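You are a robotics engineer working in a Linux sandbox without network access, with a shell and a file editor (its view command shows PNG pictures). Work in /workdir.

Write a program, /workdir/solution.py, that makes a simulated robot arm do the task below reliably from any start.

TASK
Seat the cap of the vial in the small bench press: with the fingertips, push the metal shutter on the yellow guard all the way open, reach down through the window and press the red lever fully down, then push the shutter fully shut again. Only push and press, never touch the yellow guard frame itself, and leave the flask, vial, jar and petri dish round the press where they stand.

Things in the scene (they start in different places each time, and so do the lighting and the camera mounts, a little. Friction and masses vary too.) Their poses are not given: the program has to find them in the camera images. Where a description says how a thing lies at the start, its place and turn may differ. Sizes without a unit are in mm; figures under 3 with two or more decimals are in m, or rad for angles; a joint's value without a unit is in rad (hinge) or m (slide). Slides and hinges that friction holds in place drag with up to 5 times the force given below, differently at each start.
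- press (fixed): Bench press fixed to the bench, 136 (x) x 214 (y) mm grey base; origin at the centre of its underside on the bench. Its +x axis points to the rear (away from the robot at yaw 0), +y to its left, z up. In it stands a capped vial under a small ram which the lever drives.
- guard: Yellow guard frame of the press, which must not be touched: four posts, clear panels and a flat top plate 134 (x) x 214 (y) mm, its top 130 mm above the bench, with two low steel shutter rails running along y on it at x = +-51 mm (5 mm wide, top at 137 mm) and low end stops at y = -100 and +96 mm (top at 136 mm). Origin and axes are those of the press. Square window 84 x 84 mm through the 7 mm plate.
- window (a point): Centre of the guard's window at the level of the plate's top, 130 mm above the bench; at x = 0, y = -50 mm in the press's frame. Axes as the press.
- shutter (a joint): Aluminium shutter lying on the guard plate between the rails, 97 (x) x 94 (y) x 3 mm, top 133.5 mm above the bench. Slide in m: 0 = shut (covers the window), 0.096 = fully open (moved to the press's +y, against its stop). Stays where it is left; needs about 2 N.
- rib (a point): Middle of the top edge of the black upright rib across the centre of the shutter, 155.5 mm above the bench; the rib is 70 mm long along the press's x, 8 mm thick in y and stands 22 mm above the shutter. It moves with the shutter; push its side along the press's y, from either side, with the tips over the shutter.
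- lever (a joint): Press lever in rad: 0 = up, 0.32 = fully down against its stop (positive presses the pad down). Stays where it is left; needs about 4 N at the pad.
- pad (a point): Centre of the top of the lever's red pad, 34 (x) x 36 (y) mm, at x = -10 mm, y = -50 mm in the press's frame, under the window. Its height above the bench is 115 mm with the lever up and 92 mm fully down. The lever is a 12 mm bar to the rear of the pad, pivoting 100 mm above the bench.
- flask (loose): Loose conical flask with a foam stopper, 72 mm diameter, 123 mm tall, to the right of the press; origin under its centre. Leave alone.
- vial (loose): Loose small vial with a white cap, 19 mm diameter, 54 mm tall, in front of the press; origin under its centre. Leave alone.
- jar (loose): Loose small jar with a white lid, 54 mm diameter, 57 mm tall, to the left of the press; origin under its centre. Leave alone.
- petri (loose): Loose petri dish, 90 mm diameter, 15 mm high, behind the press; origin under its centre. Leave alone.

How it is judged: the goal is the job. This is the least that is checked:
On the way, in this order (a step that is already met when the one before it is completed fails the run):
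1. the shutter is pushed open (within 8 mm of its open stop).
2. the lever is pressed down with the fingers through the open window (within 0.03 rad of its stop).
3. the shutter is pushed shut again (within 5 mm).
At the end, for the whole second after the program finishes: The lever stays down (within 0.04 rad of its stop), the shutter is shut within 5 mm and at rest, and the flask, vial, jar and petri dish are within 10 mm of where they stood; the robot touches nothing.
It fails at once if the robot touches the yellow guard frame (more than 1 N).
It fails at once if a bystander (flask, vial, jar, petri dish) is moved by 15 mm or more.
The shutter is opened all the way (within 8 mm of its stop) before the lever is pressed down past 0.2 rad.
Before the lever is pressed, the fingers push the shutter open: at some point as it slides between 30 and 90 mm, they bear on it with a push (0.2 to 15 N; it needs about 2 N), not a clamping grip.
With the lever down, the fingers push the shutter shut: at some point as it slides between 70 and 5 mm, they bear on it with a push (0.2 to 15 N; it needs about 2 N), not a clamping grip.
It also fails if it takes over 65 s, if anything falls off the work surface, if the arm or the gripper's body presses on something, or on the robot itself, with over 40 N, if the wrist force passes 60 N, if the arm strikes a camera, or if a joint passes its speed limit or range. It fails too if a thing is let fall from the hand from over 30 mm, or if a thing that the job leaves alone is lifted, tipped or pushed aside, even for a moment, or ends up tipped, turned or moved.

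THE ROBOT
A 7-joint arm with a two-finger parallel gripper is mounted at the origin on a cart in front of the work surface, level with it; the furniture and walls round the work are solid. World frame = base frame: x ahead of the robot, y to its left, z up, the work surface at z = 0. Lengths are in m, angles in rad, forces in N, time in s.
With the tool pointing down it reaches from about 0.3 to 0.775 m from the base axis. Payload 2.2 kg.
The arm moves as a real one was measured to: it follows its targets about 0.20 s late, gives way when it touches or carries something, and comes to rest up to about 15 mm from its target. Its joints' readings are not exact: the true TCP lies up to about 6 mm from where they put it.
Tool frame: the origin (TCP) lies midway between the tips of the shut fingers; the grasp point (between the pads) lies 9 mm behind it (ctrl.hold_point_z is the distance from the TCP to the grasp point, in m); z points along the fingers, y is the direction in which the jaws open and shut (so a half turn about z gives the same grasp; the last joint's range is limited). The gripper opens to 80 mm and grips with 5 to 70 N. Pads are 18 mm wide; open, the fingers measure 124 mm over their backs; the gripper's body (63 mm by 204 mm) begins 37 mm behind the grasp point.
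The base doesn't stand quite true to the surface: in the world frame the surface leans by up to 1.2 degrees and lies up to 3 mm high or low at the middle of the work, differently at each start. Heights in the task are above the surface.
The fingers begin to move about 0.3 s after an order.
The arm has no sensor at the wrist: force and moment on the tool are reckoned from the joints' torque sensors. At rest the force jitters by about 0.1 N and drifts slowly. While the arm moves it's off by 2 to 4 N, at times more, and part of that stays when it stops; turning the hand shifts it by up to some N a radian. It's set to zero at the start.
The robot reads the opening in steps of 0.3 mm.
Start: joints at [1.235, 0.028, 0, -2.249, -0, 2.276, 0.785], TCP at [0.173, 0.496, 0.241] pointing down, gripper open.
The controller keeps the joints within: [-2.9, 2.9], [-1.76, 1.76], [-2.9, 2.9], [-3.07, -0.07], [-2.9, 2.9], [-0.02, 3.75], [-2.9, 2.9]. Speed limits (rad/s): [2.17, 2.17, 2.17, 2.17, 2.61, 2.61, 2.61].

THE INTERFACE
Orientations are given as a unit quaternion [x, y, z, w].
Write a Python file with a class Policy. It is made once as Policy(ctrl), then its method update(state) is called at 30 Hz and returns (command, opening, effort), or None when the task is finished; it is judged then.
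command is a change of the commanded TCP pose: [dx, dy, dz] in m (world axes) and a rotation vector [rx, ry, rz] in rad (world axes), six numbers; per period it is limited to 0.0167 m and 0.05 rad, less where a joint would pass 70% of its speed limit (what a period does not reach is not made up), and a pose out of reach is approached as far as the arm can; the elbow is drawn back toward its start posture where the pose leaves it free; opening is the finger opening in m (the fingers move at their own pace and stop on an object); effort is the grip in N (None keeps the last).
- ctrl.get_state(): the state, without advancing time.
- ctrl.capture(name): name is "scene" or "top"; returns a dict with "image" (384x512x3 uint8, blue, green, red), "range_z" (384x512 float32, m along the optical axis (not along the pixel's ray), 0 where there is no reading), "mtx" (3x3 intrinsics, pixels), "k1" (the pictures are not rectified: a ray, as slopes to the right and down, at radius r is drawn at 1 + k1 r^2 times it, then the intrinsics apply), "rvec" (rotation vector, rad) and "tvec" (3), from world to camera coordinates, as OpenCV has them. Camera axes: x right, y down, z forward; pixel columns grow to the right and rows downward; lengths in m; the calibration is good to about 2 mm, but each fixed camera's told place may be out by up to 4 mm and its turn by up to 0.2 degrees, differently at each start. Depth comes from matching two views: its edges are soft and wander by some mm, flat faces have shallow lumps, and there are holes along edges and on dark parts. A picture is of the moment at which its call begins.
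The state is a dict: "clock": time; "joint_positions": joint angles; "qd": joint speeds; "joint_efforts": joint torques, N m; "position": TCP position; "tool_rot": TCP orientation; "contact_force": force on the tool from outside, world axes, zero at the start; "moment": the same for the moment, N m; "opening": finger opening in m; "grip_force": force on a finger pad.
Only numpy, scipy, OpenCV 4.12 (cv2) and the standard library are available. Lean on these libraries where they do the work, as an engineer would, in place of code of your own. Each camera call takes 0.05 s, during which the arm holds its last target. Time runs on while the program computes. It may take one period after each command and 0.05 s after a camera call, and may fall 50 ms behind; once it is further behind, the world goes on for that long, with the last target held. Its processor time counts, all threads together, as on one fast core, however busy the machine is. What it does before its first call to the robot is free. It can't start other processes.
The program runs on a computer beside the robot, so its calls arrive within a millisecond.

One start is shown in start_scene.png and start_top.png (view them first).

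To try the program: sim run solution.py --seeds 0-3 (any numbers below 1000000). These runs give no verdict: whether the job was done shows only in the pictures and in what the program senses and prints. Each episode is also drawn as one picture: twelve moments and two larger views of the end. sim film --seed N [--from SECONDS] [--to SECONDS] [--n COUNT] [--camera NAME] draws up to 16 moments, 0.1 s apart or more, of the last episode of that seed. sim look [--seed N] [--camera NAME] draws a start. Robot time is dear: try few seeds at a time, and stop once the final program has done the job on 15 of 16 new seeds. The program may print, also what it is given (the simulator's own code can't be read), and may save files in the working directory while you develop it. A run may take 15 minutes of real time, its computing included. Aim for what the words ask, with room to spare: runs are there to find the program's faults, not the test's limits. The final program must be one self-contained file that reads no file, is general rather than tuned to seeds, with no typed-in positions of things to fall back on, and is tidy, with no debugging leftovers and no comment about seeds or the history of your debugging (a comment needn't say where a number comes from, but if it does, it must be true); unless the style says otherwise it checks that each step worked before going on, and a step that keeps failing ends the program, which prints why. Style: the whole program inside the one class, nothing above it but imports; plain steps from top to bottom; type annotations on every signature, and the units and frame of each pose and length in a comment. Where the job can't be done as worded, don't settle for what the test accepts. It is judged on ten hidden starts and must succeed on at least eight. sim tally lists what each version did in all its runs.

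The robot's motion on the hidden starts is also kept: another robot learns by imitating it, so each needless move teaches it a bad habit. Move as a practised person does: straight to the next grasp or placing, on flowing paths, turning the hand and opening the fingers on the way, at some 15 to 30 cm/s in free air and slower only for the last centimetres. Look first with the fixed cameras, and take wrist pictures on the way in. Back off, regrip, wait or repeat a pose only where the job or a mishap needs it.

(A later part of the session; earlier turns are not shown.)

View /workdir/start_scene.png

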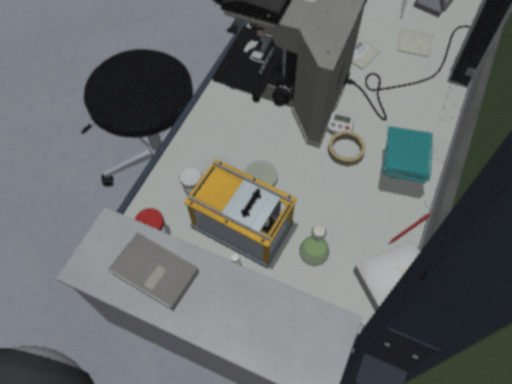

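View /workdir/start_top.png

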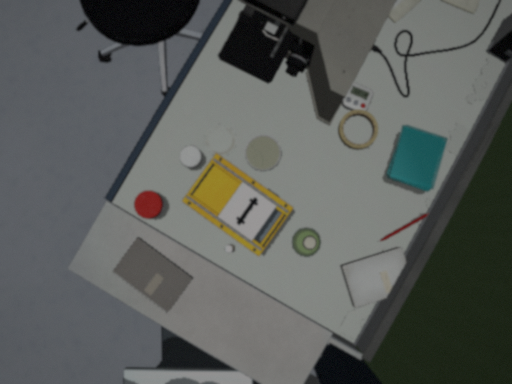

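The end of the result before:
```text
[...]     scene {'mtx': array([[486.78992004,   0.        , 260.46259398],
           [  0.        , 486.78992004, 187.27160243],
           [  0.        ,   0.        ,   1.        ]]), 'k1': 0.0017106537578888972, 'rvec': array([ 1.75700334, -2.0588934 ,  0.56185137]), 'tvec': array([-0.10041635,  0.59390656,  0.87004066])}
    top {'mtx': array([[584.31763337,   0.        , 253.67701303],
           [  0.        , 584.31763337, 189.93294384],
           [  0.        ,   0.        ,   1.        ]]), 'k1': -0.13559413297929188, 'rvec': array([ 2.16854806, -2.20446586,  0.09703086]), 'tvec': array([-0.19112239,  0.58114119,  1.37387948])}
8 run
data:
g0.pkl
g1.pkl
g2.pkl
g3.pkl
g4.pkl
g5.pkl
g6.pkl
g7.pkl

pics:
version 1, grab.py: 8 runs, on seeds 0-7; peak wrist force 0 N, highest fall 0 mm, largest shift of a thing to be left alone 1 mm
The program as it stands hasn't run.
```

```bash
cd /workdir; cat > viz.py <<'E'
import numpy as np,cv2,pickle
def cloud(c):
    h,w=c['range_z'].shape
    uv=np.stack(np.meshgrid(np.arange(w),np.arange(h)),-1).reshape(-1,1,2).astype(np.float64)
    n=cv2.undistortPoints(uv,c['mtx'],np.array([c['k1'],0,0,0])).reshape(h,w,2)
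    p=np.dstack([n,np.ones((h,w))])*c['range_z'][...,None]
    R=cv2.Rodrigues(c['rvec'])[0]
    return (p-c['tvec'])@R
def proj(c,P):
    return cv2.projectPoints(np.asarray(P,float).reshape(-1,3),c['rvec'],c['tvec'],c['mtx'],np.array([c['k1'],0,0,0]))[0].reshape(-1,2)
if __name__=='__main__':
  full=[]
  for n in('top','scene'):
    T=[];D=[]
    for i in range(8):
        d=pickle.load(open(f'data/g{i}.pkl','rb'));c=d[n][0]
        P=cloud(c);hsv=cv2.cvtColor(c['image'],cv2.COLOR_BGR2HSV)
        m=(hsv[...,0]>15)&(hsv[...,0]<35)&(hsv[...,1]>150)&(abs(P[...,2]-.13)<.02)
        ctr=np.median(P[m],0);print(n,i,ctr,m.sum(), -cv2.Rodrigues(c['rvec'])[0].T@c['tvec'])
        u,v=np.median(np.argwhere(m),0)[::-1].astype(int);u+=15
        T.append(cv2.resize(c['image'][v-70:v+70,u-70:u+70],None,fx=3.5,fy=3.5,interpolation=cv2.INTER_CUBIC))
        z=cv2.applyColorMap(np.clip((P[...,2]-.09)/.08*255,0,255).astype(np.uint8),cv2.COLORMAP_JET);z[c['range_z']==0]=0
        D.append(cv2.resize(z[v-70:v+70,u-70:u+70],None,fx=3.5,fy=3.5,interpolation=cv2.INTER_NEAREST))
        if n=='top':full.append(c['image'])
    cv2.imwrite(f'{n}_c.png',np.vstack([np.hstack(T[:4]),np.hstack(T[4:])]))
    cv2.imwrite(f'{n}_d.png',np.vstack([np.hstack(D[:4]),np.hstack(D[4:])]))
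  cv2.imwrite('full.png',np.vstack([np.hstack(full[:4]),np.hstack(full[4:])]))
E
python3 viz.py
```

View /workdir/top_c.png

View /workdir/scene_c.png

View /workdir/top_d.png

View /workdir/full.png

```text
top 0 [ 0.54782761 -0.0968098   0.12746274] 2314 [ 0.45181865 -0.1873838   1.43747399]
top 1 [ 0.59260683 -0.10294545  0.13583255] 2645 [ 0.47864991 -0.17640142  1.42597601]
top 2 [ 0.52569586 -0.16129869  0.13007241] 2458 [ 0.50393824 -0.17041737  1.42165188]
top 3 [ 0.57792623 -0.16800046  0.12815917] 2353 [ 0.4598343  -0.19861199  1.4457279 ]
top 4 [ 0.6490169  -0.16191872  0.13194569] 2226 [ 0.49886197 -0.16846841  1.42179079]
top 5 [ 0.63023675 -0.10385535  0.13409653] 1720 [ 0.48529332 -0.19719175  1.45054175]
top 6 [ 0.66950056 -0.11888089  0.13126754] 2064 [ 0.45651715 -0.19779262  1.44622037]
top 7 [ 0.63117924 -0.18142936  0.131922  ] 2487 [ 0.46895141 -0.1850003   1.41691819]
scene 0 [ 0.54099048 -0.09392976  0.1270194 ] 1977 [ 0.03445197 -0.1171194   1.05615872]
scene 1 [ 0.57887785 -0.10200947  0.13646042] 1665 [ 0.05103101 -0.13208428  1.05763663]
scene 2 [ 0.51885011 -0.16473074  0.12708303] 2130 [ 0.0835753  -0.10135063  1.0670047 ]
scene 3 [ 0.56447696 -0.16140523  0.12641372] 1827 [ 0.04289374 -0.1369884   1.06294756]
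scene 4 [ 0.64617774 -0.15546818  0.13349174] 453 [ 0.07498159 -0.09576384  1.08739428]
scene 5 [ 0.63318341 -0.09200156  0.13493542] 945 [ 0.08339375 -0.09790129  1.08976541]
scene 6 [ 0.66611509 -0.11735476  0.1303789 ] 1508 [ 0.05700138 -0.11207663  1.05691375]
scene 7 [ 0.62882889 -0.17699271  0.1277508 ] 1558 [ 0.02741952 -0.13236944  1.04952641]
```

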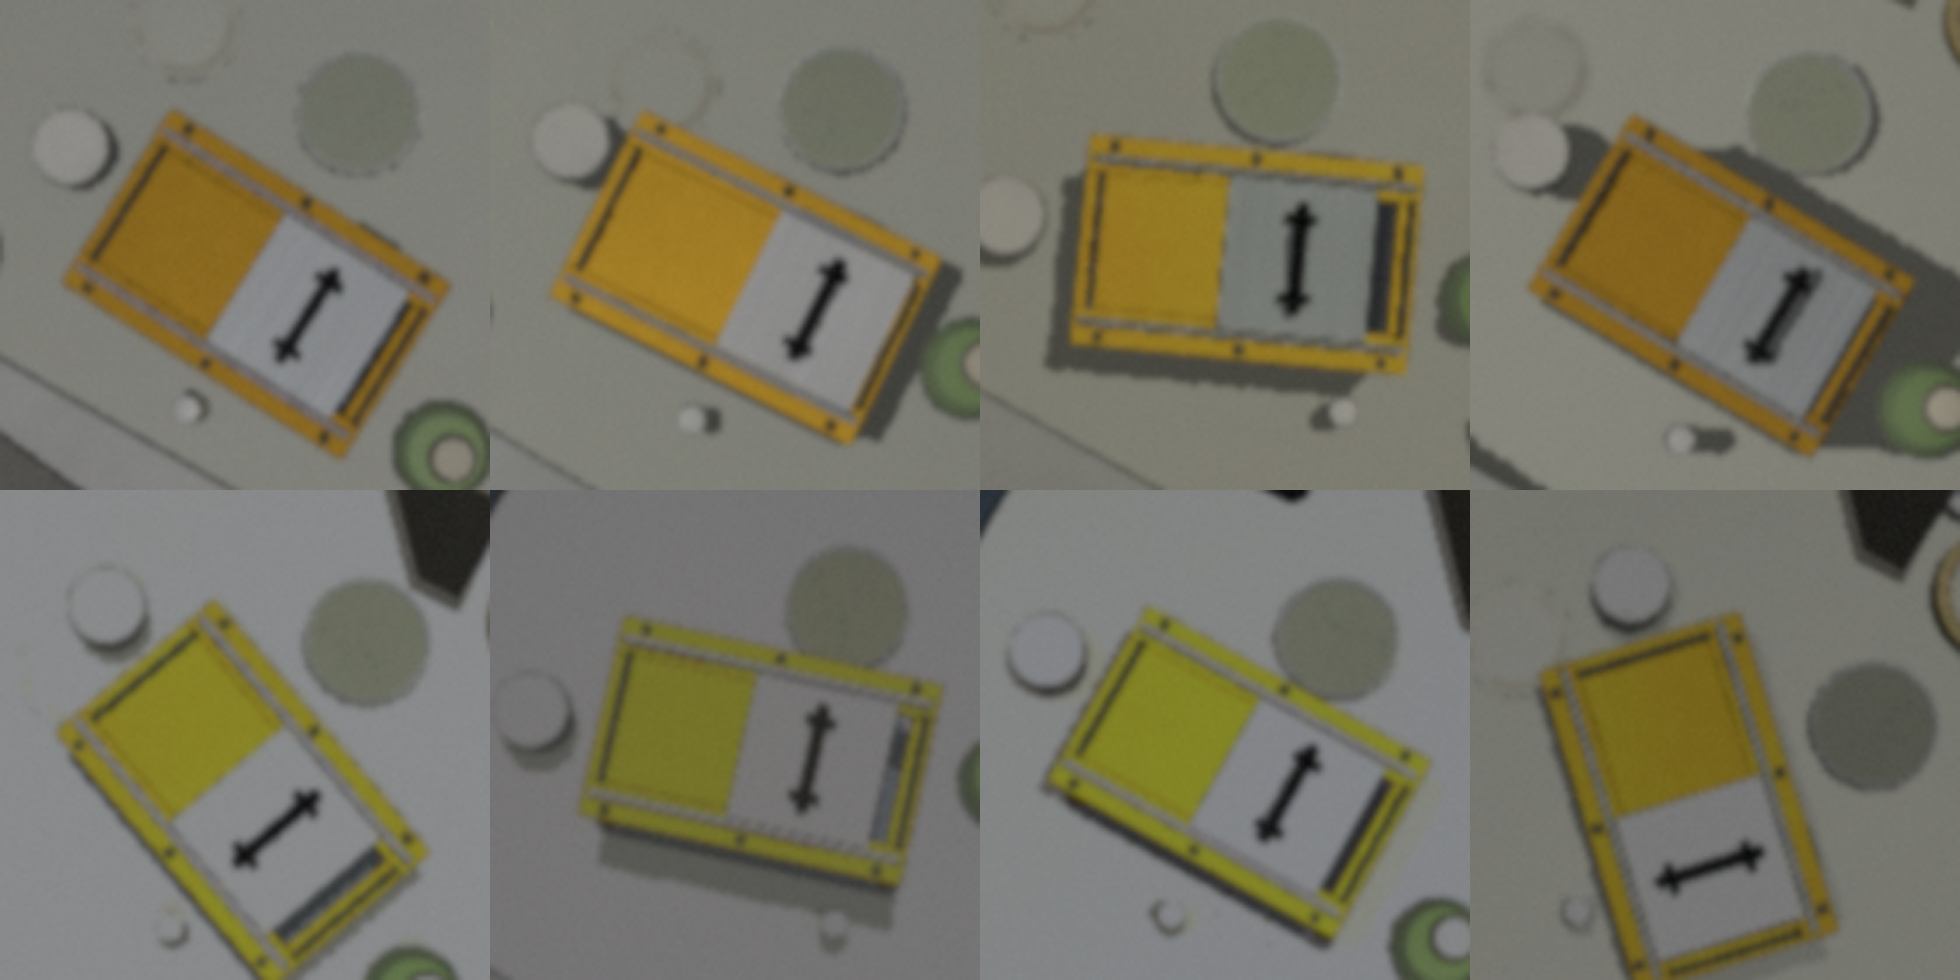

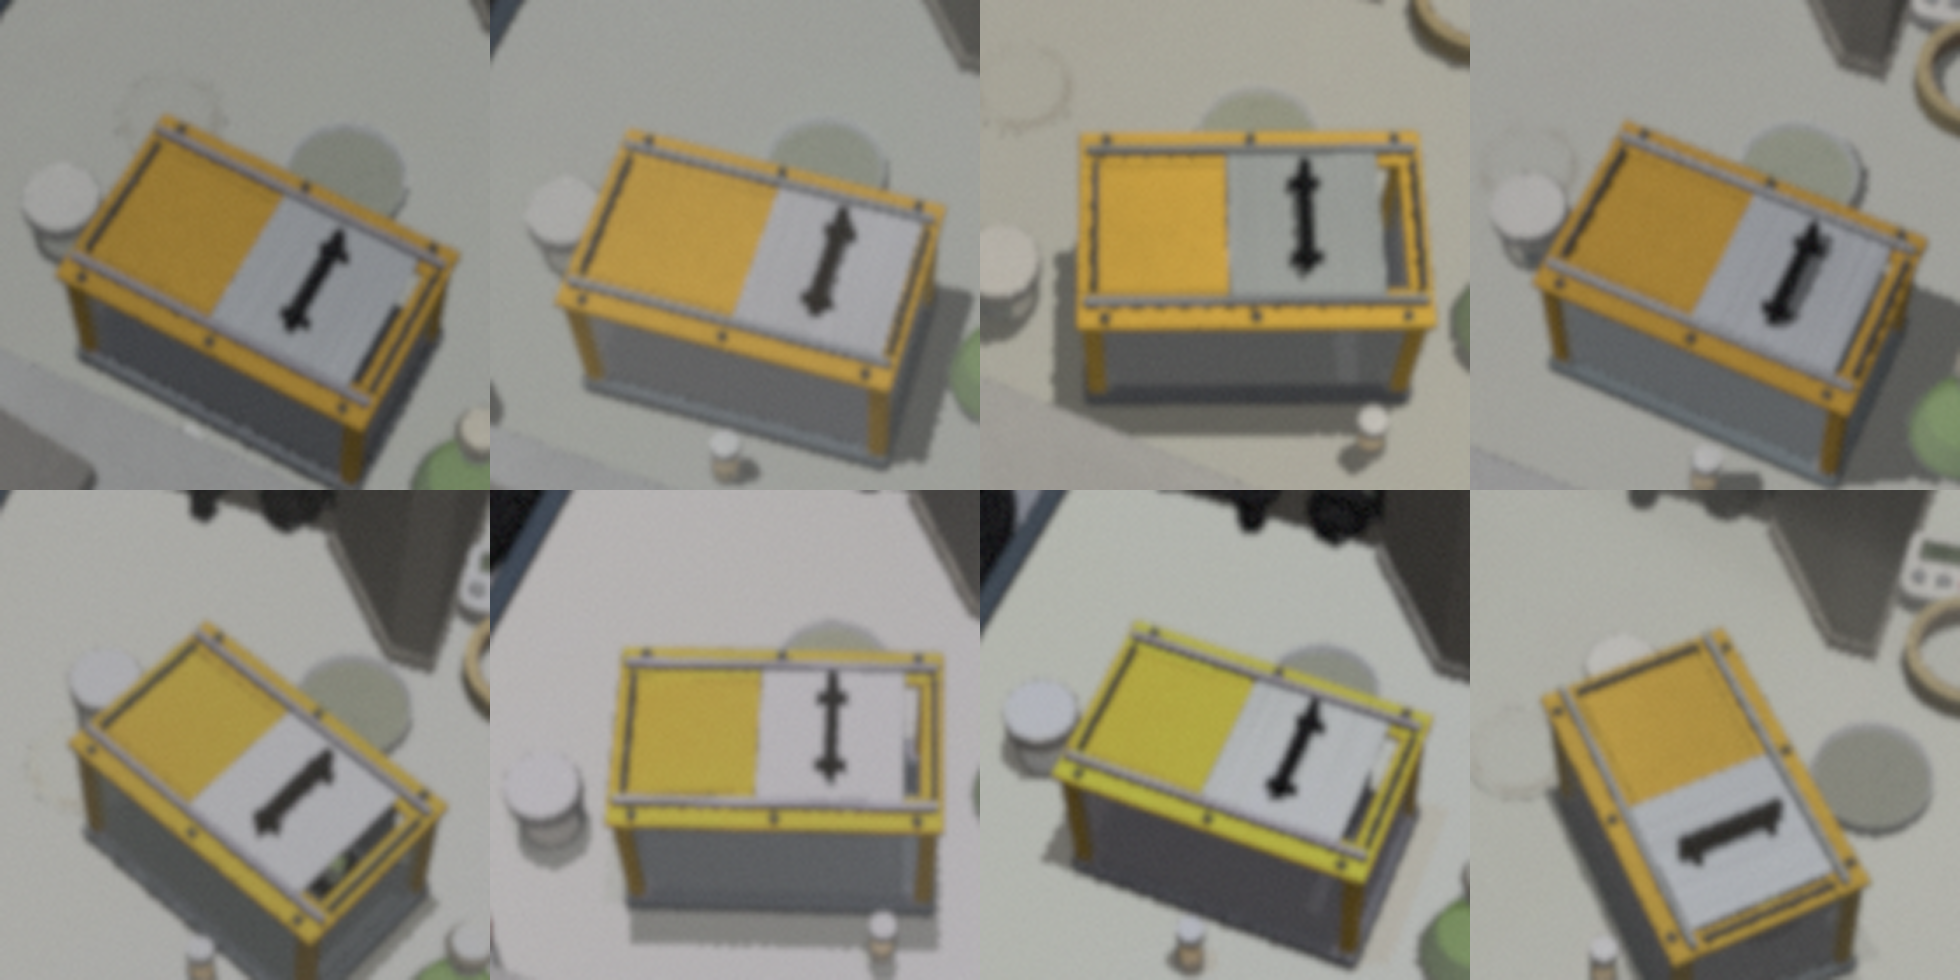

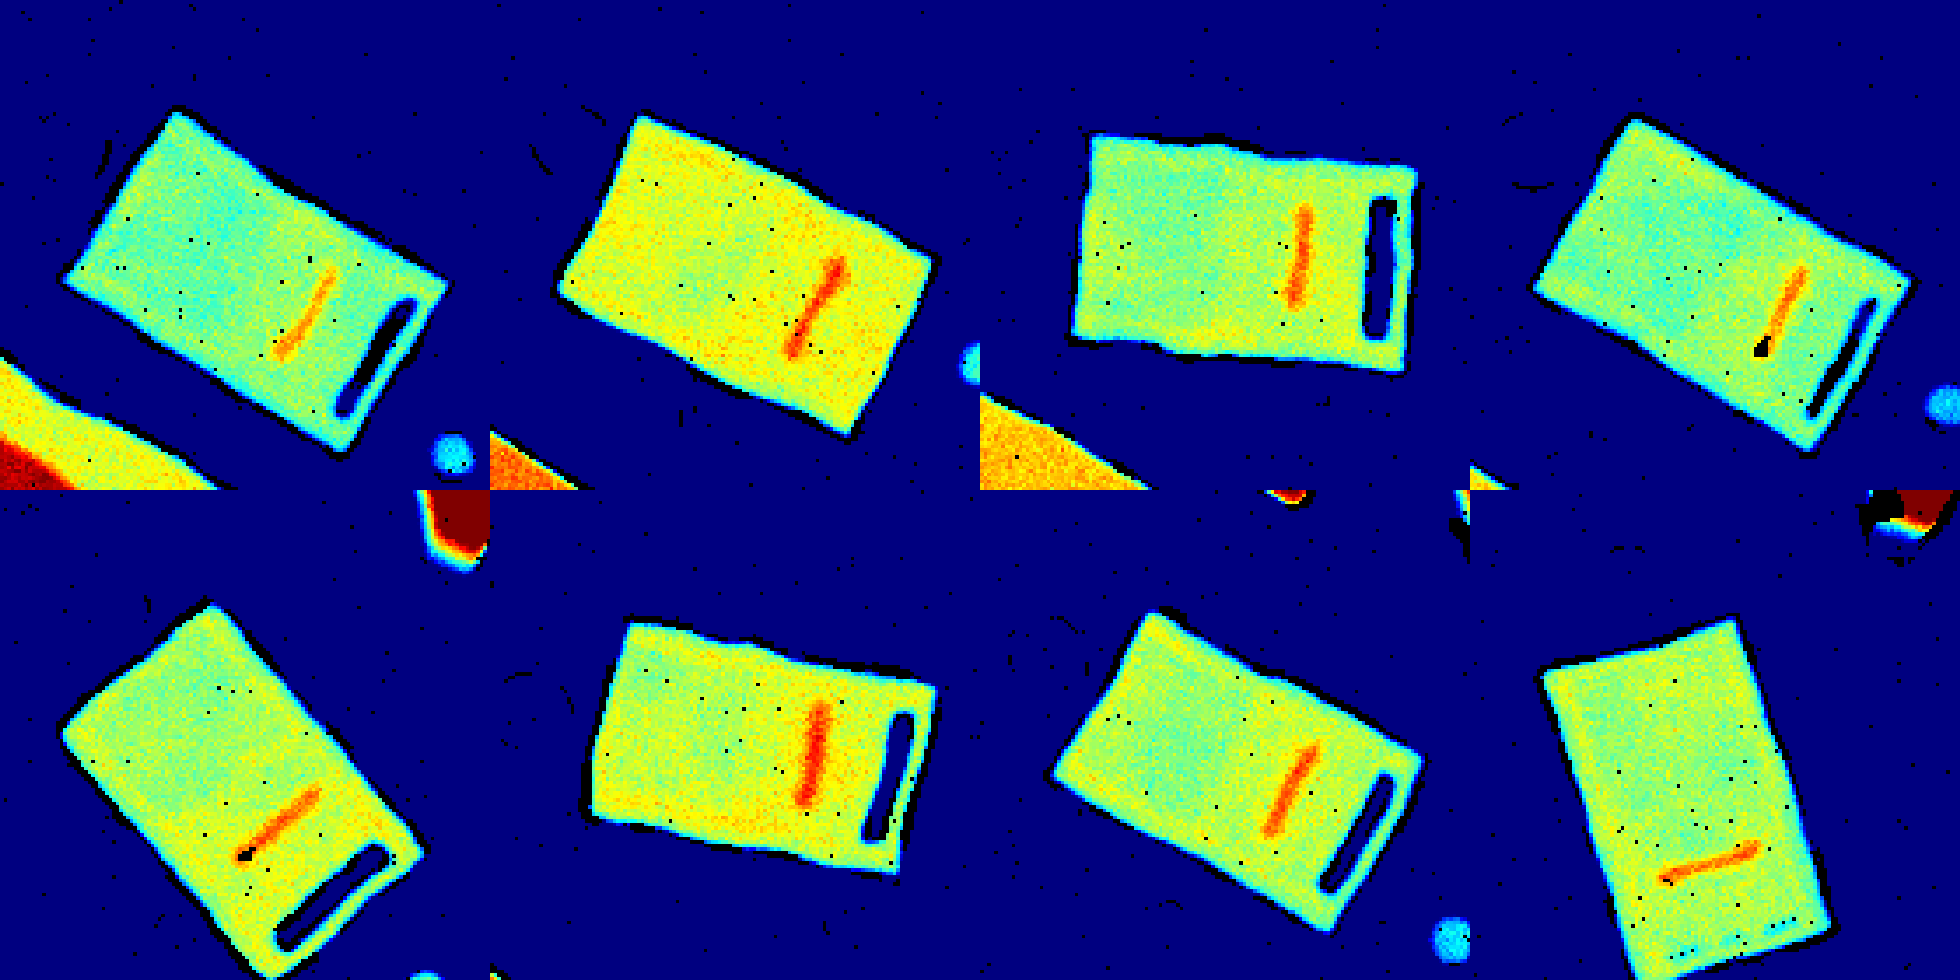

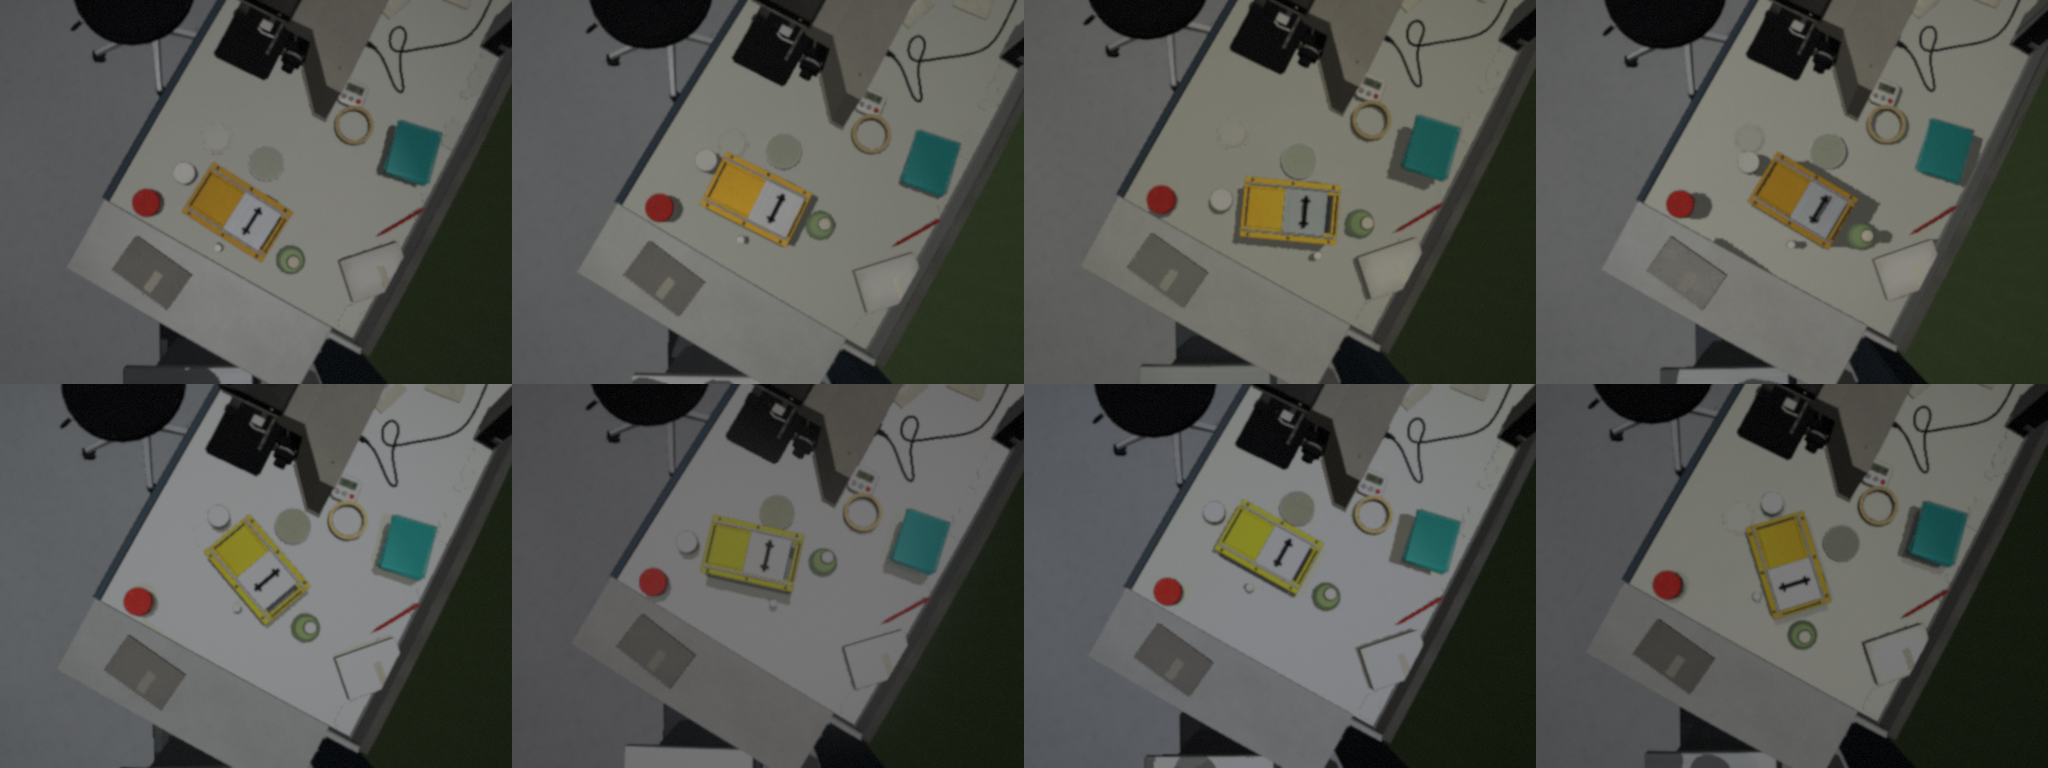

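```bash
cd /workdir; cat > hm.py <<'E'
from viz import *
out=[]
for i in (0,6):
    d=pickle.load(open(f'data/g{i}.pkl','rb'))
    H=np.full((250,280),-1.)
    for n in('top','scene'):
        c=d[n][0];P=cloud(c)[c['range_z']>0]
        r=((1.2-P[:,0])/.005).astype(int);k=((.7-P[:,1])/.005).astype(int);ok=(r>=0)&(r<250)&(k>=0)&(k<280)
        np.maximum.at(H,(r[ok],k[ok]),P[ok,2])
    im=cv2.applyColorMap(np.clip(H/.5*255,0,255).astype(np.uint8),cv2.COLORMAP_JET);im[H==-1]=0
    im=cv2.resize(im,None,fx=3.5,fy=3.5,interpolation=0)
    for x in np.arange(0,1.2,.1):
        for y in np.arange(-.6,.7,.1):
            r,k=int((1.2-x)/.005),int((.7-y)/.005)
            if r<250:
                cv2.putText(im,'%d'%(H[r,k]*1000),(int(k*3.5),int(r*3.5)),0,.45,(255,255,255));cv2.circle(im,(int(k*3.5),int(r*3.5)),2,(0,0,0),-1)
    cv2.circle(im,(490,840),10,(255,255,255),2)
    out.append(im)
cv2.imwrite('hm.png',np.hstack(out))
E
python3 hm.py; sim look --seed 0; sim look --seed 0 --camera x; ls pics
```

View /workdir/hm.png

```text
picture: /workdir/pics/look_1.png
look_1.png
refused: cameras: scene, top
```

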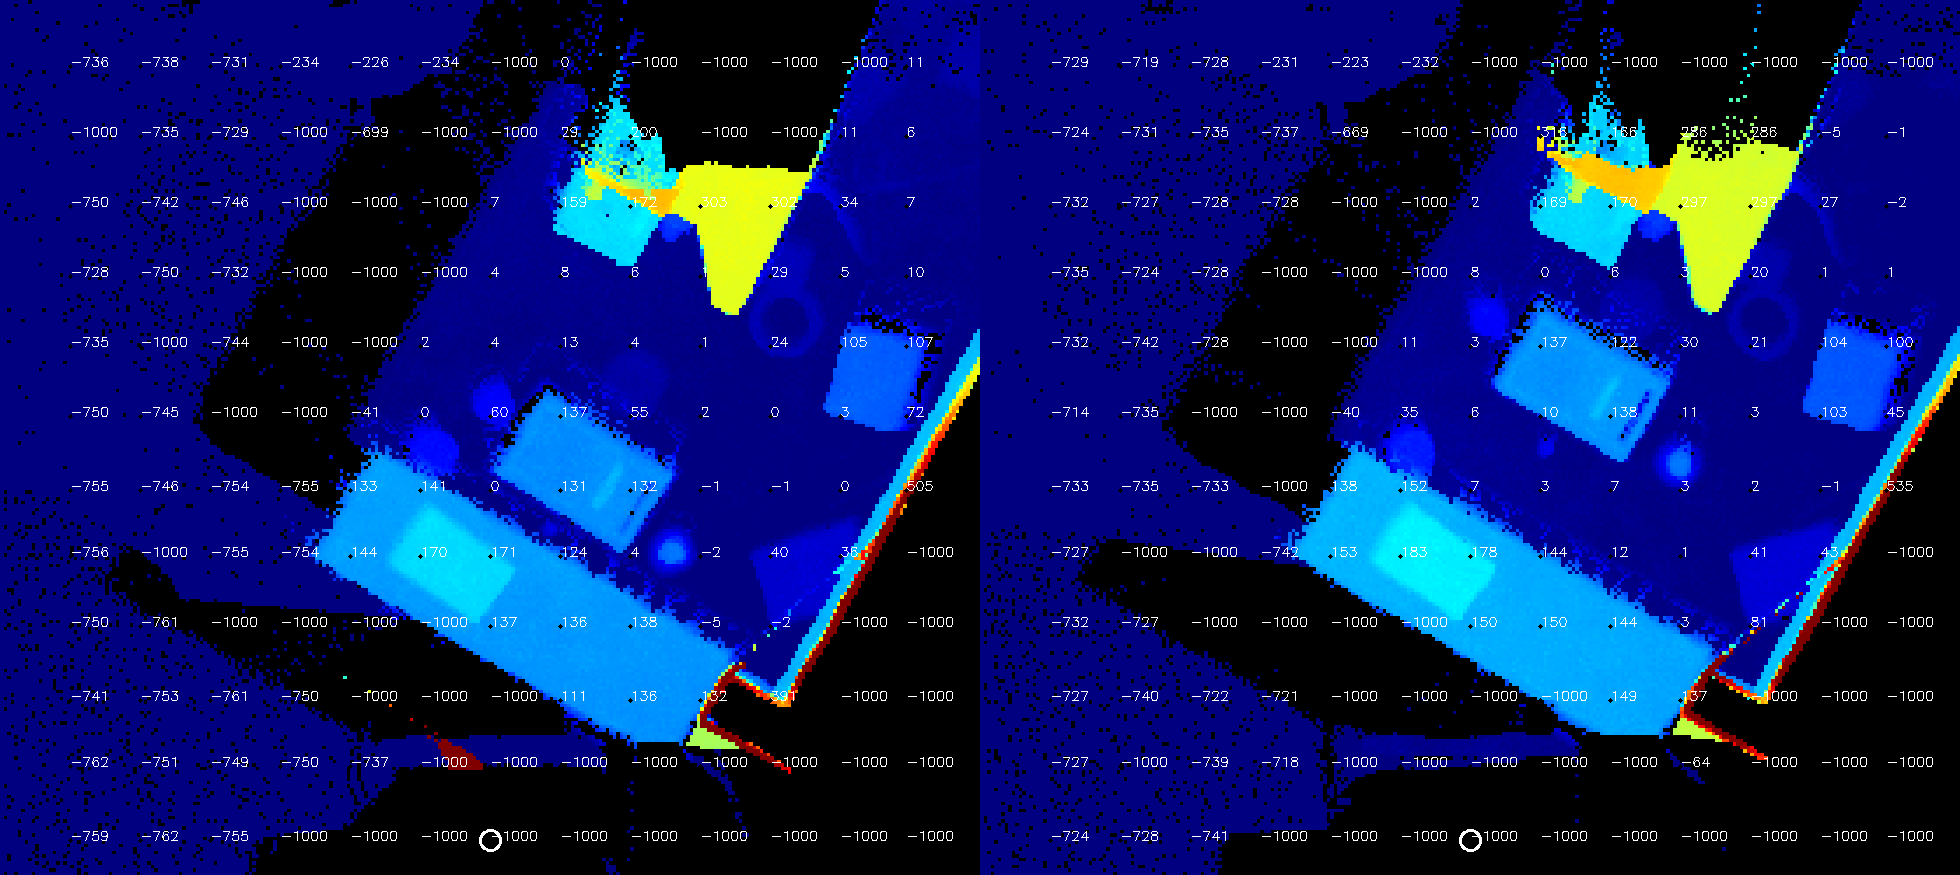

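View /workdir/pics/look_1.png

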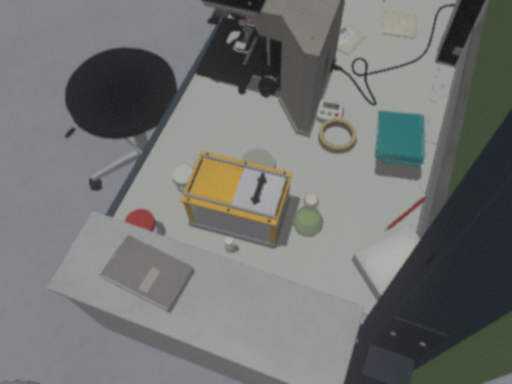

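```bash
cd /workdir; cat > perc.py <<'E'
import numpy as np,cv2,pickle,time
from scipy import ndimage, optimize
from scipy.spatial.transform import Rotation as Rot
from viz import cloud,proj
def plane(P):
    A=np.c_[P[:,:2],np.ones(len(P))]
    k=np.array([0,0,np.median(P[:,2])])
    for tol in(.012,.006,.004):
        m=abs(A@k-P[:,2])<tol
        k=np.linalg.lstsq(A[m],P[m,2],rcond=None)[0]
    return k
def yel(img):
    f=img.astype(np.float32);return (np.minimum(f[...,1],f[...,2])-f[...,0])
tiles=[]
for i in range(8):
    d=pickle.load(open(f'data/g{i}.pkl','rb'));row=[]
    for n in('top','scene'):
        c=d[n][0];P=cloud(c);ok=c['range_z']>0
        hsv=cv2.cvtColor(c['image'],cv2.COLOR_BGR2HSV)
        m=(hsv[...,0]>12)&(hsv[...,0]<40)&(hsv[...,1]>110)&(abs(P[...,2]-.13)<.025)&ok
        mm=cv2.morphologyEx(m.astype(np.uint8),cv2.MORPH_CLOSE,np.ones((7,7)))
        L,N=ndimage.label(mm);m&=L==1+np.argmax(np.bincount(L.ravel())[1:])
        (cx,cy),(a,b),ang=cv2.minAreaRect(P[m][:,:2].astype(np.float32))
        near=ok&(np.hypot(P[...,0]-cx,P[...,1]-cy)<.35)&(abs(P[...,2])<.02)
        k=plane(P[near])
        core=cv2.erode(m.astype(np.uint8),np.ones((9,9)))>0
        h=np.median(P[core][:,2]-np.c_[P[core][:,:2],np.ones(core.sum())]@k)
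        print(i,n,np.round([cx*1e3,cy*1e3,a*1e3,b*1e3,ang],1),'tilt',np.round(np.degrees(k[:2]),2),'z0 %.1f h %.1f'%(1e3*k@[cx,cy,1],h*1e3),np.median(hsv[core],0))
        yaw=np.radians(ang+(0 if a<b else 90));yaw=(yaw+np.pi*.7)%np.pi-np.pi*.7
        gx,gy=np.meshgrid(np.arange(-90,91),np.arange(-130,131),indexing='ij')
        X=cx+(np.cos(yaw)*gx-np.sin(yaw)*gy)/1e3;Y=cy+(np.sin(yaw)*gx+np.cos(yaw)*gy)/1e3;Z=k[0]*X+k[1]*Y+k[2]+h
        uv=proj(c,np.dstack([X,Y,Z])).reshape(181,261,2).astype(np.float32)
        im=cv2.remap(c['image'],uv,None,cv2.INTER_CUBIC)
        y=cv2.cvtColor(np.clip(yel(im)*2.5,0,255).astype(np.uint8),cv2.COLOR_GRAY2BGR)
        row+=[im,y]
    tiles.append(np.hstack(row))
cv2.imwrite('rect.png',np.hstack([np.vstack(tiles[:4]),np.vstack(tiles[4:])]))
E
python3 perc.py
```

View /workdir/rect.png

```text
0 top [ 525.1 -135.6  214.1  133.1   57.3] tilt [0.97 0.29] z0 -3.2 h 130.7 [ 21. 197. 136.]
0 scene [ 530.3 -133.1  217.6  143.1   57.4] tilt [1.18 0.26] z0 -3.3 h 130.0 [ 21. 168. 152.]
1 top [ 575.5 -140.8  216.6  134.4   64.4] tilt [-0.1   0.62] z0 5.8 h 130.5 [ 21. 196. 159.]
1 scene [ 572.7 -142.4  218.9  148.4   65. ] tilt [-0.26  0.83] z0 6.0 h 130.4 [ 21. 156. 183.]
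2 top [ 520.  -208.2  215.1  133.9   83.3] tilt [-1.09  0.03] z0 1.1 h 129.5 [ 23. 195. 149.]
2 scene [ 527.3 -213.7  215.2  141.8   84.2] tilt [-0.94  0.11] z0 -2.4 h 129.0 [ 21. 170. 194.]
3 top [ 555.4 -205.4  215.6  133.    57.8] tilt [0.22 0.91] z0 -2.8 h 130.7 [ 21. 199. 131.]
3 scene [ 553.2 -200.4  216.2  142.5   57.4] tilt [0.17 1.  ] z0 -3.8 h 129.5 [ 20. 170. 162.]
4 top [ 613.1 -191.7  214.9  134.5   38.1] tilt [-0.76 -0.26] z0 3.1 h 129.8 [ 28. 186. 136.]
4 scene [ 618.9 -194.6  216.6  146.1   38.2] tilt [-0.72 -0.29] z0 4.5 h 129.4 [ 23. 151. 168.]
5 top [ 624.2 -151.5  212.6  133.7   78.8] tilt [-0.71 -0.  ] z0 4.9 h 130.2 [ 29. 166. 117.]
5 scene [ 630.6 -150.6  212.9  146.7   78.6] tilt [-0.73  0.19] z0 4.3 h 130.6 [ 24. 153. 178.]
6 top [ 651.3 -160.   214.4  133.8   59.9] tilt [-0.14  1.01] z0 1.5 h 129.3 [ 31. 184. 132.]
6 scene [ 658.1 -158.8  220.6  145.8   59.3] tilt [-0.1   0.94] z0 0.4 h 129.5 [ 27. 159. 176.]
7 top [ 592.9 -196.2  213.9  134.    16. ] tilt [0.73 0.95] z0 1.9 h 130.0 [ 25. 196. 119.]
7 scene [ 592.4 -196.5  223.7  137.3   16.6] tilt [0.43 1.  ] z0 -2.4 h 129.8 [ 22. 158. 175.]
```

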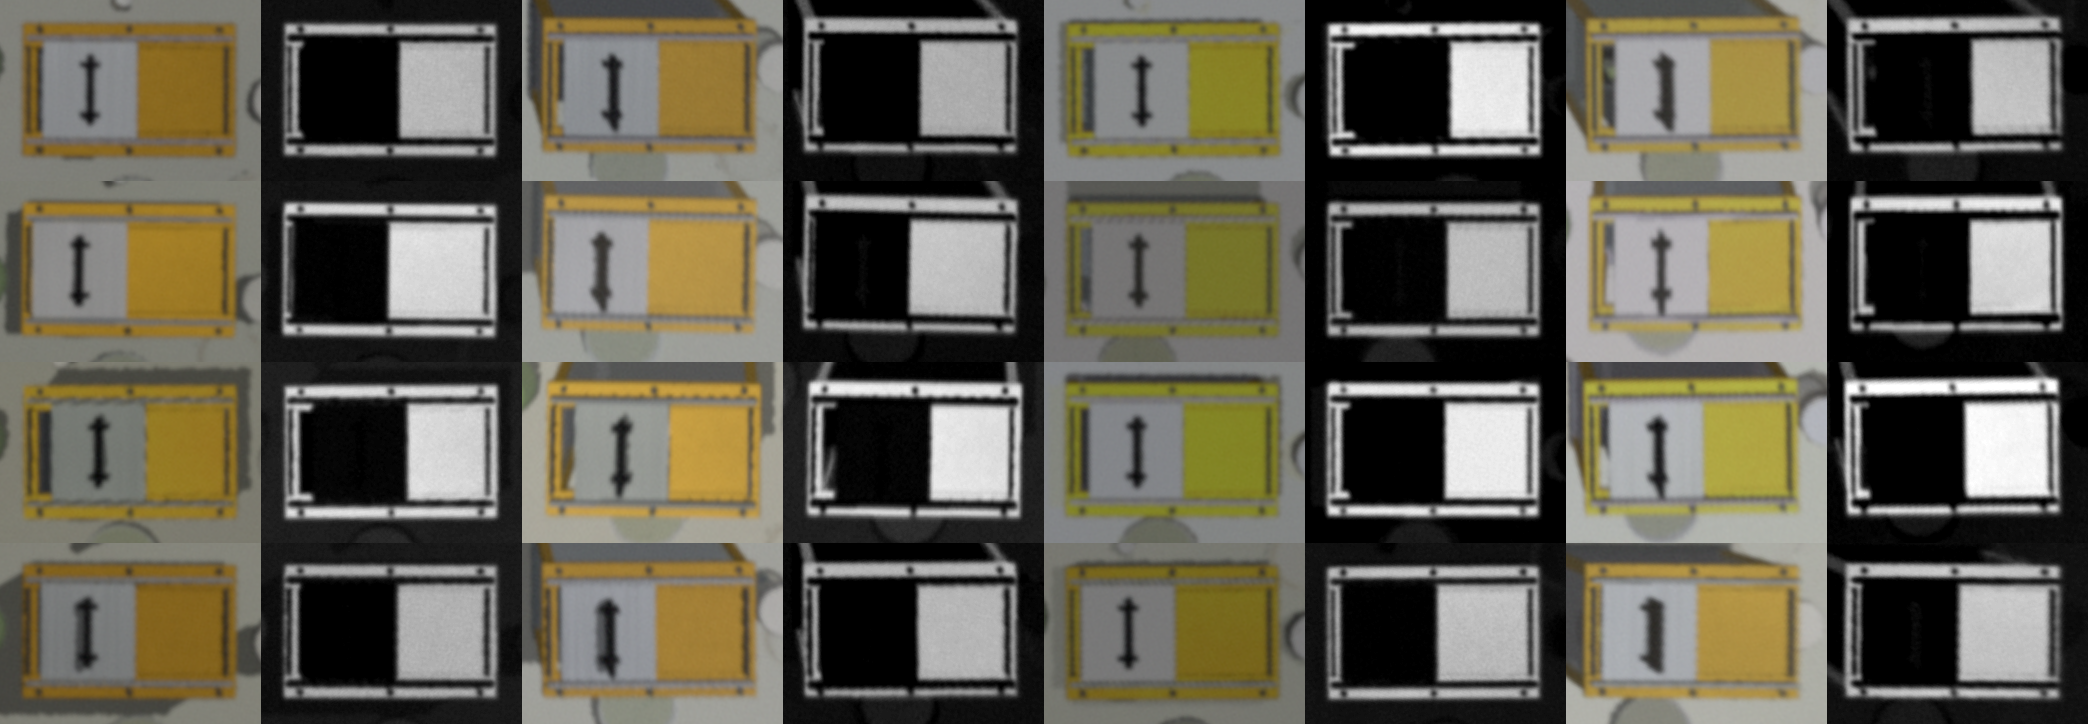

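```bash
cd /workdir; cat > exp.py <<'E'
from collections import deque
from typing import Any, Iterator
import pickle, os, time
import cv2
import numpy as np
from scipy import ndimage, optimize
from scipy.spatial.transform import Rotation

class Policy:
    DT=1/30
    def __init__(self, ctrl):
        self.ctrl=ctrl; self.log=[]; self.pics=[]; self.tag=''
        self.state=ctrl.get_state()
        self.script=self.run()
    def update(self,state):
        self.state=state
        c=next(self.script,None)
        if c is None:
            pickle.dump(dict(log=self.log,pics=self.pics,o=self.origin,R=self.axes.as_matrix()),open('/workdir/data/e%d.pkl'%int(self.origin[0]*1e4),'wb'))
            print('file',int(self.origin[0]*1e4))
            return None
        return c,0.0,20.
    def locate(self,name):
        shot=self.ctrl.capture(name)
        depth=shot['range_z'];dist=np.array([shot['k1'],0,0,0])
        rows,cols=np.indices(depth.shape)
        rays=cv2.undistortPoints(np.dstack([cols,rows]).reshape(-1,1,2).astype(np.float32),shot['mtx'],dist).reshape(*depth.shape,2)
        cloud=(np.dstack([rays*depth[...,None],depth])-shot['tvec'])@cv2.Rodrigues(shot['rvec'])[0]
        hsv=cv2.cvtColor(shot['image'],cv2.COLOR_BGR2HSV)
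        yellow=(cv2.inRange(hsv,(12,100,30),(42,255,255))>0)&(depth>0)&(abs(cloud[...,2]-.13)<.02)
        lab,n=ndimage.label(cv2.dilate(yellow.astype(np.uint8),np.ones((7,7))))
        yellow&=lab==np.argmax(np.bincount(lab[yellow]))
        pts=cloud[yellow]
        c,size,ang=cv2.minAreaRect(pts[:,:2].astype(np.float32))
        yaw=np.radians(ang+(0 if size[0]<size[1] else 90))
        if (pts[:,:2].mean(0)-c)@[-np.sin(yaw),np.cos(yaw)]<0: yaw-=np.pi
        rel=cloud-[*c,0]
        b=rel[(depth>0)&(np.hypot(rel[...,0],rel[...,1])<.35)&(abs(rel[...,2])<.02)]
        A=np.c_[b[:,:2],np.ones(len(b))];k=np.array([0,0,np.median(b[:,2])])
        for tol in(.012,.006,.004):
            m=abs(A@k-b[:,2])<tol;k=np.linalg.lstsq(A[m],b[m,2],rcond=None)[0]
        nrm=np.array([-k[0],-k[1],1])
        axes=Rotation.align_vectors([nrm/np.linalg.norm(nrm)],[[0,0,1]])[0]*Rotation.from_euler('z',yaw)
        o=np.array([*c,k[2]])
        gx,gy=np.mgrid[-90:91,-130:131]/1e3
        G=o+axes.apply(np.c_[gx.ravel(),gy.ravel(),np.full(gx.size,.1265)])
        uv=cv2.projectPoints(G,shot['rvec'],shot['tvec'],shot['mtx'],dist)[0].reshape(*gx.shape,2).astype(np.float32)
        f=cv2.remap(shot['image'].astype(np.float32),uv,None,cv2.INTER_LINEAR)
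        t=f[...,1:].min(2)-f[...,0]
        m=t>.5*np.median(t[60:120,175:205])
        cs=cv2.findContours(cv2.morphologyEx(m.astype(np.uint8),cv2.MORPH_CLOSE,np.ones((13,13))),cv2.RETR_EXTERNAL,cv2.CHAIN_APPROX_NONE)[0]
        e=max(cs,key=cv2.contourArea)[:,0];e=np.c_[gx[e[:,1],e[:,0]],gy[e[:,1],e[:,0]],np.zeros(len(e))]
        def res(p):
            q=Rotation.from_euler('z',-p[2]).apply(e-[p[0],p[1],0])
            return (abs(q[:,:2])-p[3:]).max(1)
        p=optimize.least_squares(res,[0,0,0,.067,.107],loss='cauchy',f_scale=.001).x
        prof=m[60:121].mean(0);ys=gy[0]
        edge=ys[np.argmax((prof>.5)&(ys>-.03))]-p[1]
        o=o+axes.apply([p[0],p[1],0]);axes=axes*Rotation.from_euler('z',p[2])
        print(name,np.round(o*1e3,1),np.round(axes.as_euler('xyz',True),2),np.round(p[3:]*2e3,1),round(edge*1e3+3,1))
        return o,axes,edge+.003
    def tcp(self): return self.axes.inv().apply(self.state['position']-self.origin)
    def tick(self,p,r,gain=(1,1,1)):
        self.hist.append((p.copy(),r))
        dp,dr=self.hist[0]
        self.trim+=2.0*self.DT*np.clip(dp-self.tcp(),-.01,.01)*gain
        self.rtrim+=2.0*self.DT*(dr*Rotation.from_quat(self.state['tool_rot']).inv()).as_rotvec()
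        cp=self.origin+self.axes.apply(p+self.trim);cr=Rotation.from_rotvec(self.rtrim)*r
        c=np.r_[cp-self.cp,(cr*self.cr.inv()).as_rotvec()]
        self.cp,self.cr=cp,cr;self.ref=p.copy()
        self.log.append(dict(self.state,tag=self.tag,ref=p.copy(),trim=self.trim.copy(),rtrim=self.rtrim.copy(),tcp=self.tcp(),f=self.axes.inv().apply(self.state['contact_force']),rerr=self.axes.inv().apply((Rotation.from_quat(self.state['tool_rot'])*r.inv()).as_rotvec())))
        return c
    def path(self,legs,win=9):
        pts=np.array([self.ref]+[l[0] for l in legs]);T=np.r_[0,np.cumsum(np.linalg.norm(np.diff(pts,axis=0),axis=1)/[l[1] for l in legs])]
        t=np.arange(-win*self.DT/2,T[-1]+win*self.DT/2+self.DT,self.DT)
        return ndimage.uniform_filter1d(np.column_stack([np.interp(t,T,x) for x in pts.T]),win,axis=0,mode='nearest')
    def go(self,tag,legs,wait=15,gain=(1,1,1)):
        self.tag=tag
        for p in self.path(legs): yield self.tick(p,self.hand,gain)
        for _ in range(wait): yield self.tick(self.ref,self.hand,gain)
    def push(self,tag,ax,sgn,lim,F,v):
        self.tag=tag;g=np.ones(3);g[ax]=0;f0=self.state['contact_force']
        p=self.ref.copy()
        while sgn*(p[ax]-lim)<0 and -sgn*self.axes.inv().apply(self.state['contact_force']-f0)[ax]<F:
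            p[ax]+=sgn*v*self.DT;yield self.tick(p,self.hand,g)
        for _ in range(15): yield self.tick(p,self.hand,g)
        self.pics.append({n:self.ctrl.capture(n) for n in('top','scene')})
        print(tag,np.round(self.tcp()*1e3,1),np.round(p*1e3,1),self.axes.inv().apply(self.state['contact_force']-f0))
    def run(self):
        L=[self.locate(n) for n in('top','scene')]
        self.origin=(L[0][0]+L[1][0])/2;self.axes=Rotation.concatenate([L[0][1],L[1][1]]).mean();s=L[0][2]
        self.hand=self.axes*Rotation.from_matrix([[0,1,0],[1,0,0],[0,0,-1]])
        self.cp=self.state['position'];self.cr=r0=Rotation.from_quat(self.state['tool_rot'])
        self.ref=self.tcp();self.hist=deque([(self.ref,r0)]*7,7);self.trim=np.zeros(3);self.rtrim=np.zeros(3)
        y=-.05+s-.028
        P=self.path([([0,y,.23],.27),([0,y,.18],.12)],15);self.tag='appr'
        rv=(self.hand*r0.inv()).as_rotvec()
        for i,p in enumerate(P):
            u=min(1,i/(len(P)*.8));yield self.tick(p,Rotation.from_rotvec(rv*u*u*(3-2*u))*r0)
        yield from self.go('down',[([0,y,.143],.06)])
        yield from self.push('open',1,1,.06,16,.05)
        yield from self.go('towin',[([-.004,-.05,.15],.12),([-.004,-.05,.127],.06)],gain=(1,1,1))
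        yield from self.push('press',2,-1,.06,28,.02)
        yield from self.go('up',[([-.004,-.05,.18],.12),([0,.073,.18],.15),([0,.073,.143],.06)])
        yield from self.push('shut',1,-1,-.065,16,.05)
        yield from self.go('end',[([0,-.025,.15],.1),([0,-.025,.2],.12)])
E
python3 - <<'E'
import pickle,time
from exp import Policy
for i in range(8):
    d=pickle.load(open(f'data/g{i}.pkl','rb'))
    class C:
        def get_state(s):return d['state']
        def capture(s,n):return d[n][0]
    p=Policy(C());t=time.process_time();p.locate('top');p.locate('scene');print(time.process_time()-t)
E
```

```text
top [ 526.4 -135.4   -3.1] [  0.77  -0.66 -32.97] [131.1 210.9] 12.6
scene [ 528.2 -132.5   -3.3] [  0.86  -0.85 -33.  ] [133.3 213. ] 13.5
0.41199089
top [ 573.6 -140.1    5.8] [  0.51   0.37 -26.16] [131.9 212. ] 2.1
scene [ 565.9 -140.5    6.1] [  0.63   0.6  -26.1 ] [133.4 212.1] 2.8
0.392700018
top [ 517.1 -208.2    1.1] [-0.09  1.08 -6.49] [132.7 212. ] 19.2
scene [ 523.4 -212.2   -2.3] [ 0.01  0.95 -6.61] [134.1 212.5] 19.3
0.31781970800000003
top [ 554.3 -202.6   -2.8] [  0.89   0.3  -32.29] [132.5 211.3] 9.8
scene [ 549.8 -199.    -3.8] [  0.93   0.39 -32.27] [133.  212.3] 10.7
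0.3398776680000002
top [ 610.2 -192.4    3.2] [ -0.75   0.26 -51.62] [131.  210.7] 19.4
scene [ 612.4 -193.     4.6] [ -0.74   0.22 -51.31] [133.1 212.4] 21.6
0.29648776099999985
top [ 621.  -152.7    5. ] [ -0.14   0.7  -11.29] [131.7 210. ] 17.0
scene [ 623.3 -149.4    4.4] [  0.04   0.75 -11.05] [133.5 210.9] 16.6
0.3012124009999999
top [ 647.7 -158.3    1.5] [  0.8    0.62 -30.18] [131.8 210.8] 15.6
scene [ 6.516e+02 -1.584e+02  4.000e-01] [  0.76   0.55 -29.9 ] [134.  212.6] 16.4
0.3143146469999998
top [ 592.9 -193.5    1.9] [  0.97   0.71 -73.7 ] [132.  211.1] 6.6
scene [ 589.2 -193.9   -2.4] [  0.69   0.84 -73.83] [133.1 212.4] 10.8
0.3113967689999999
```

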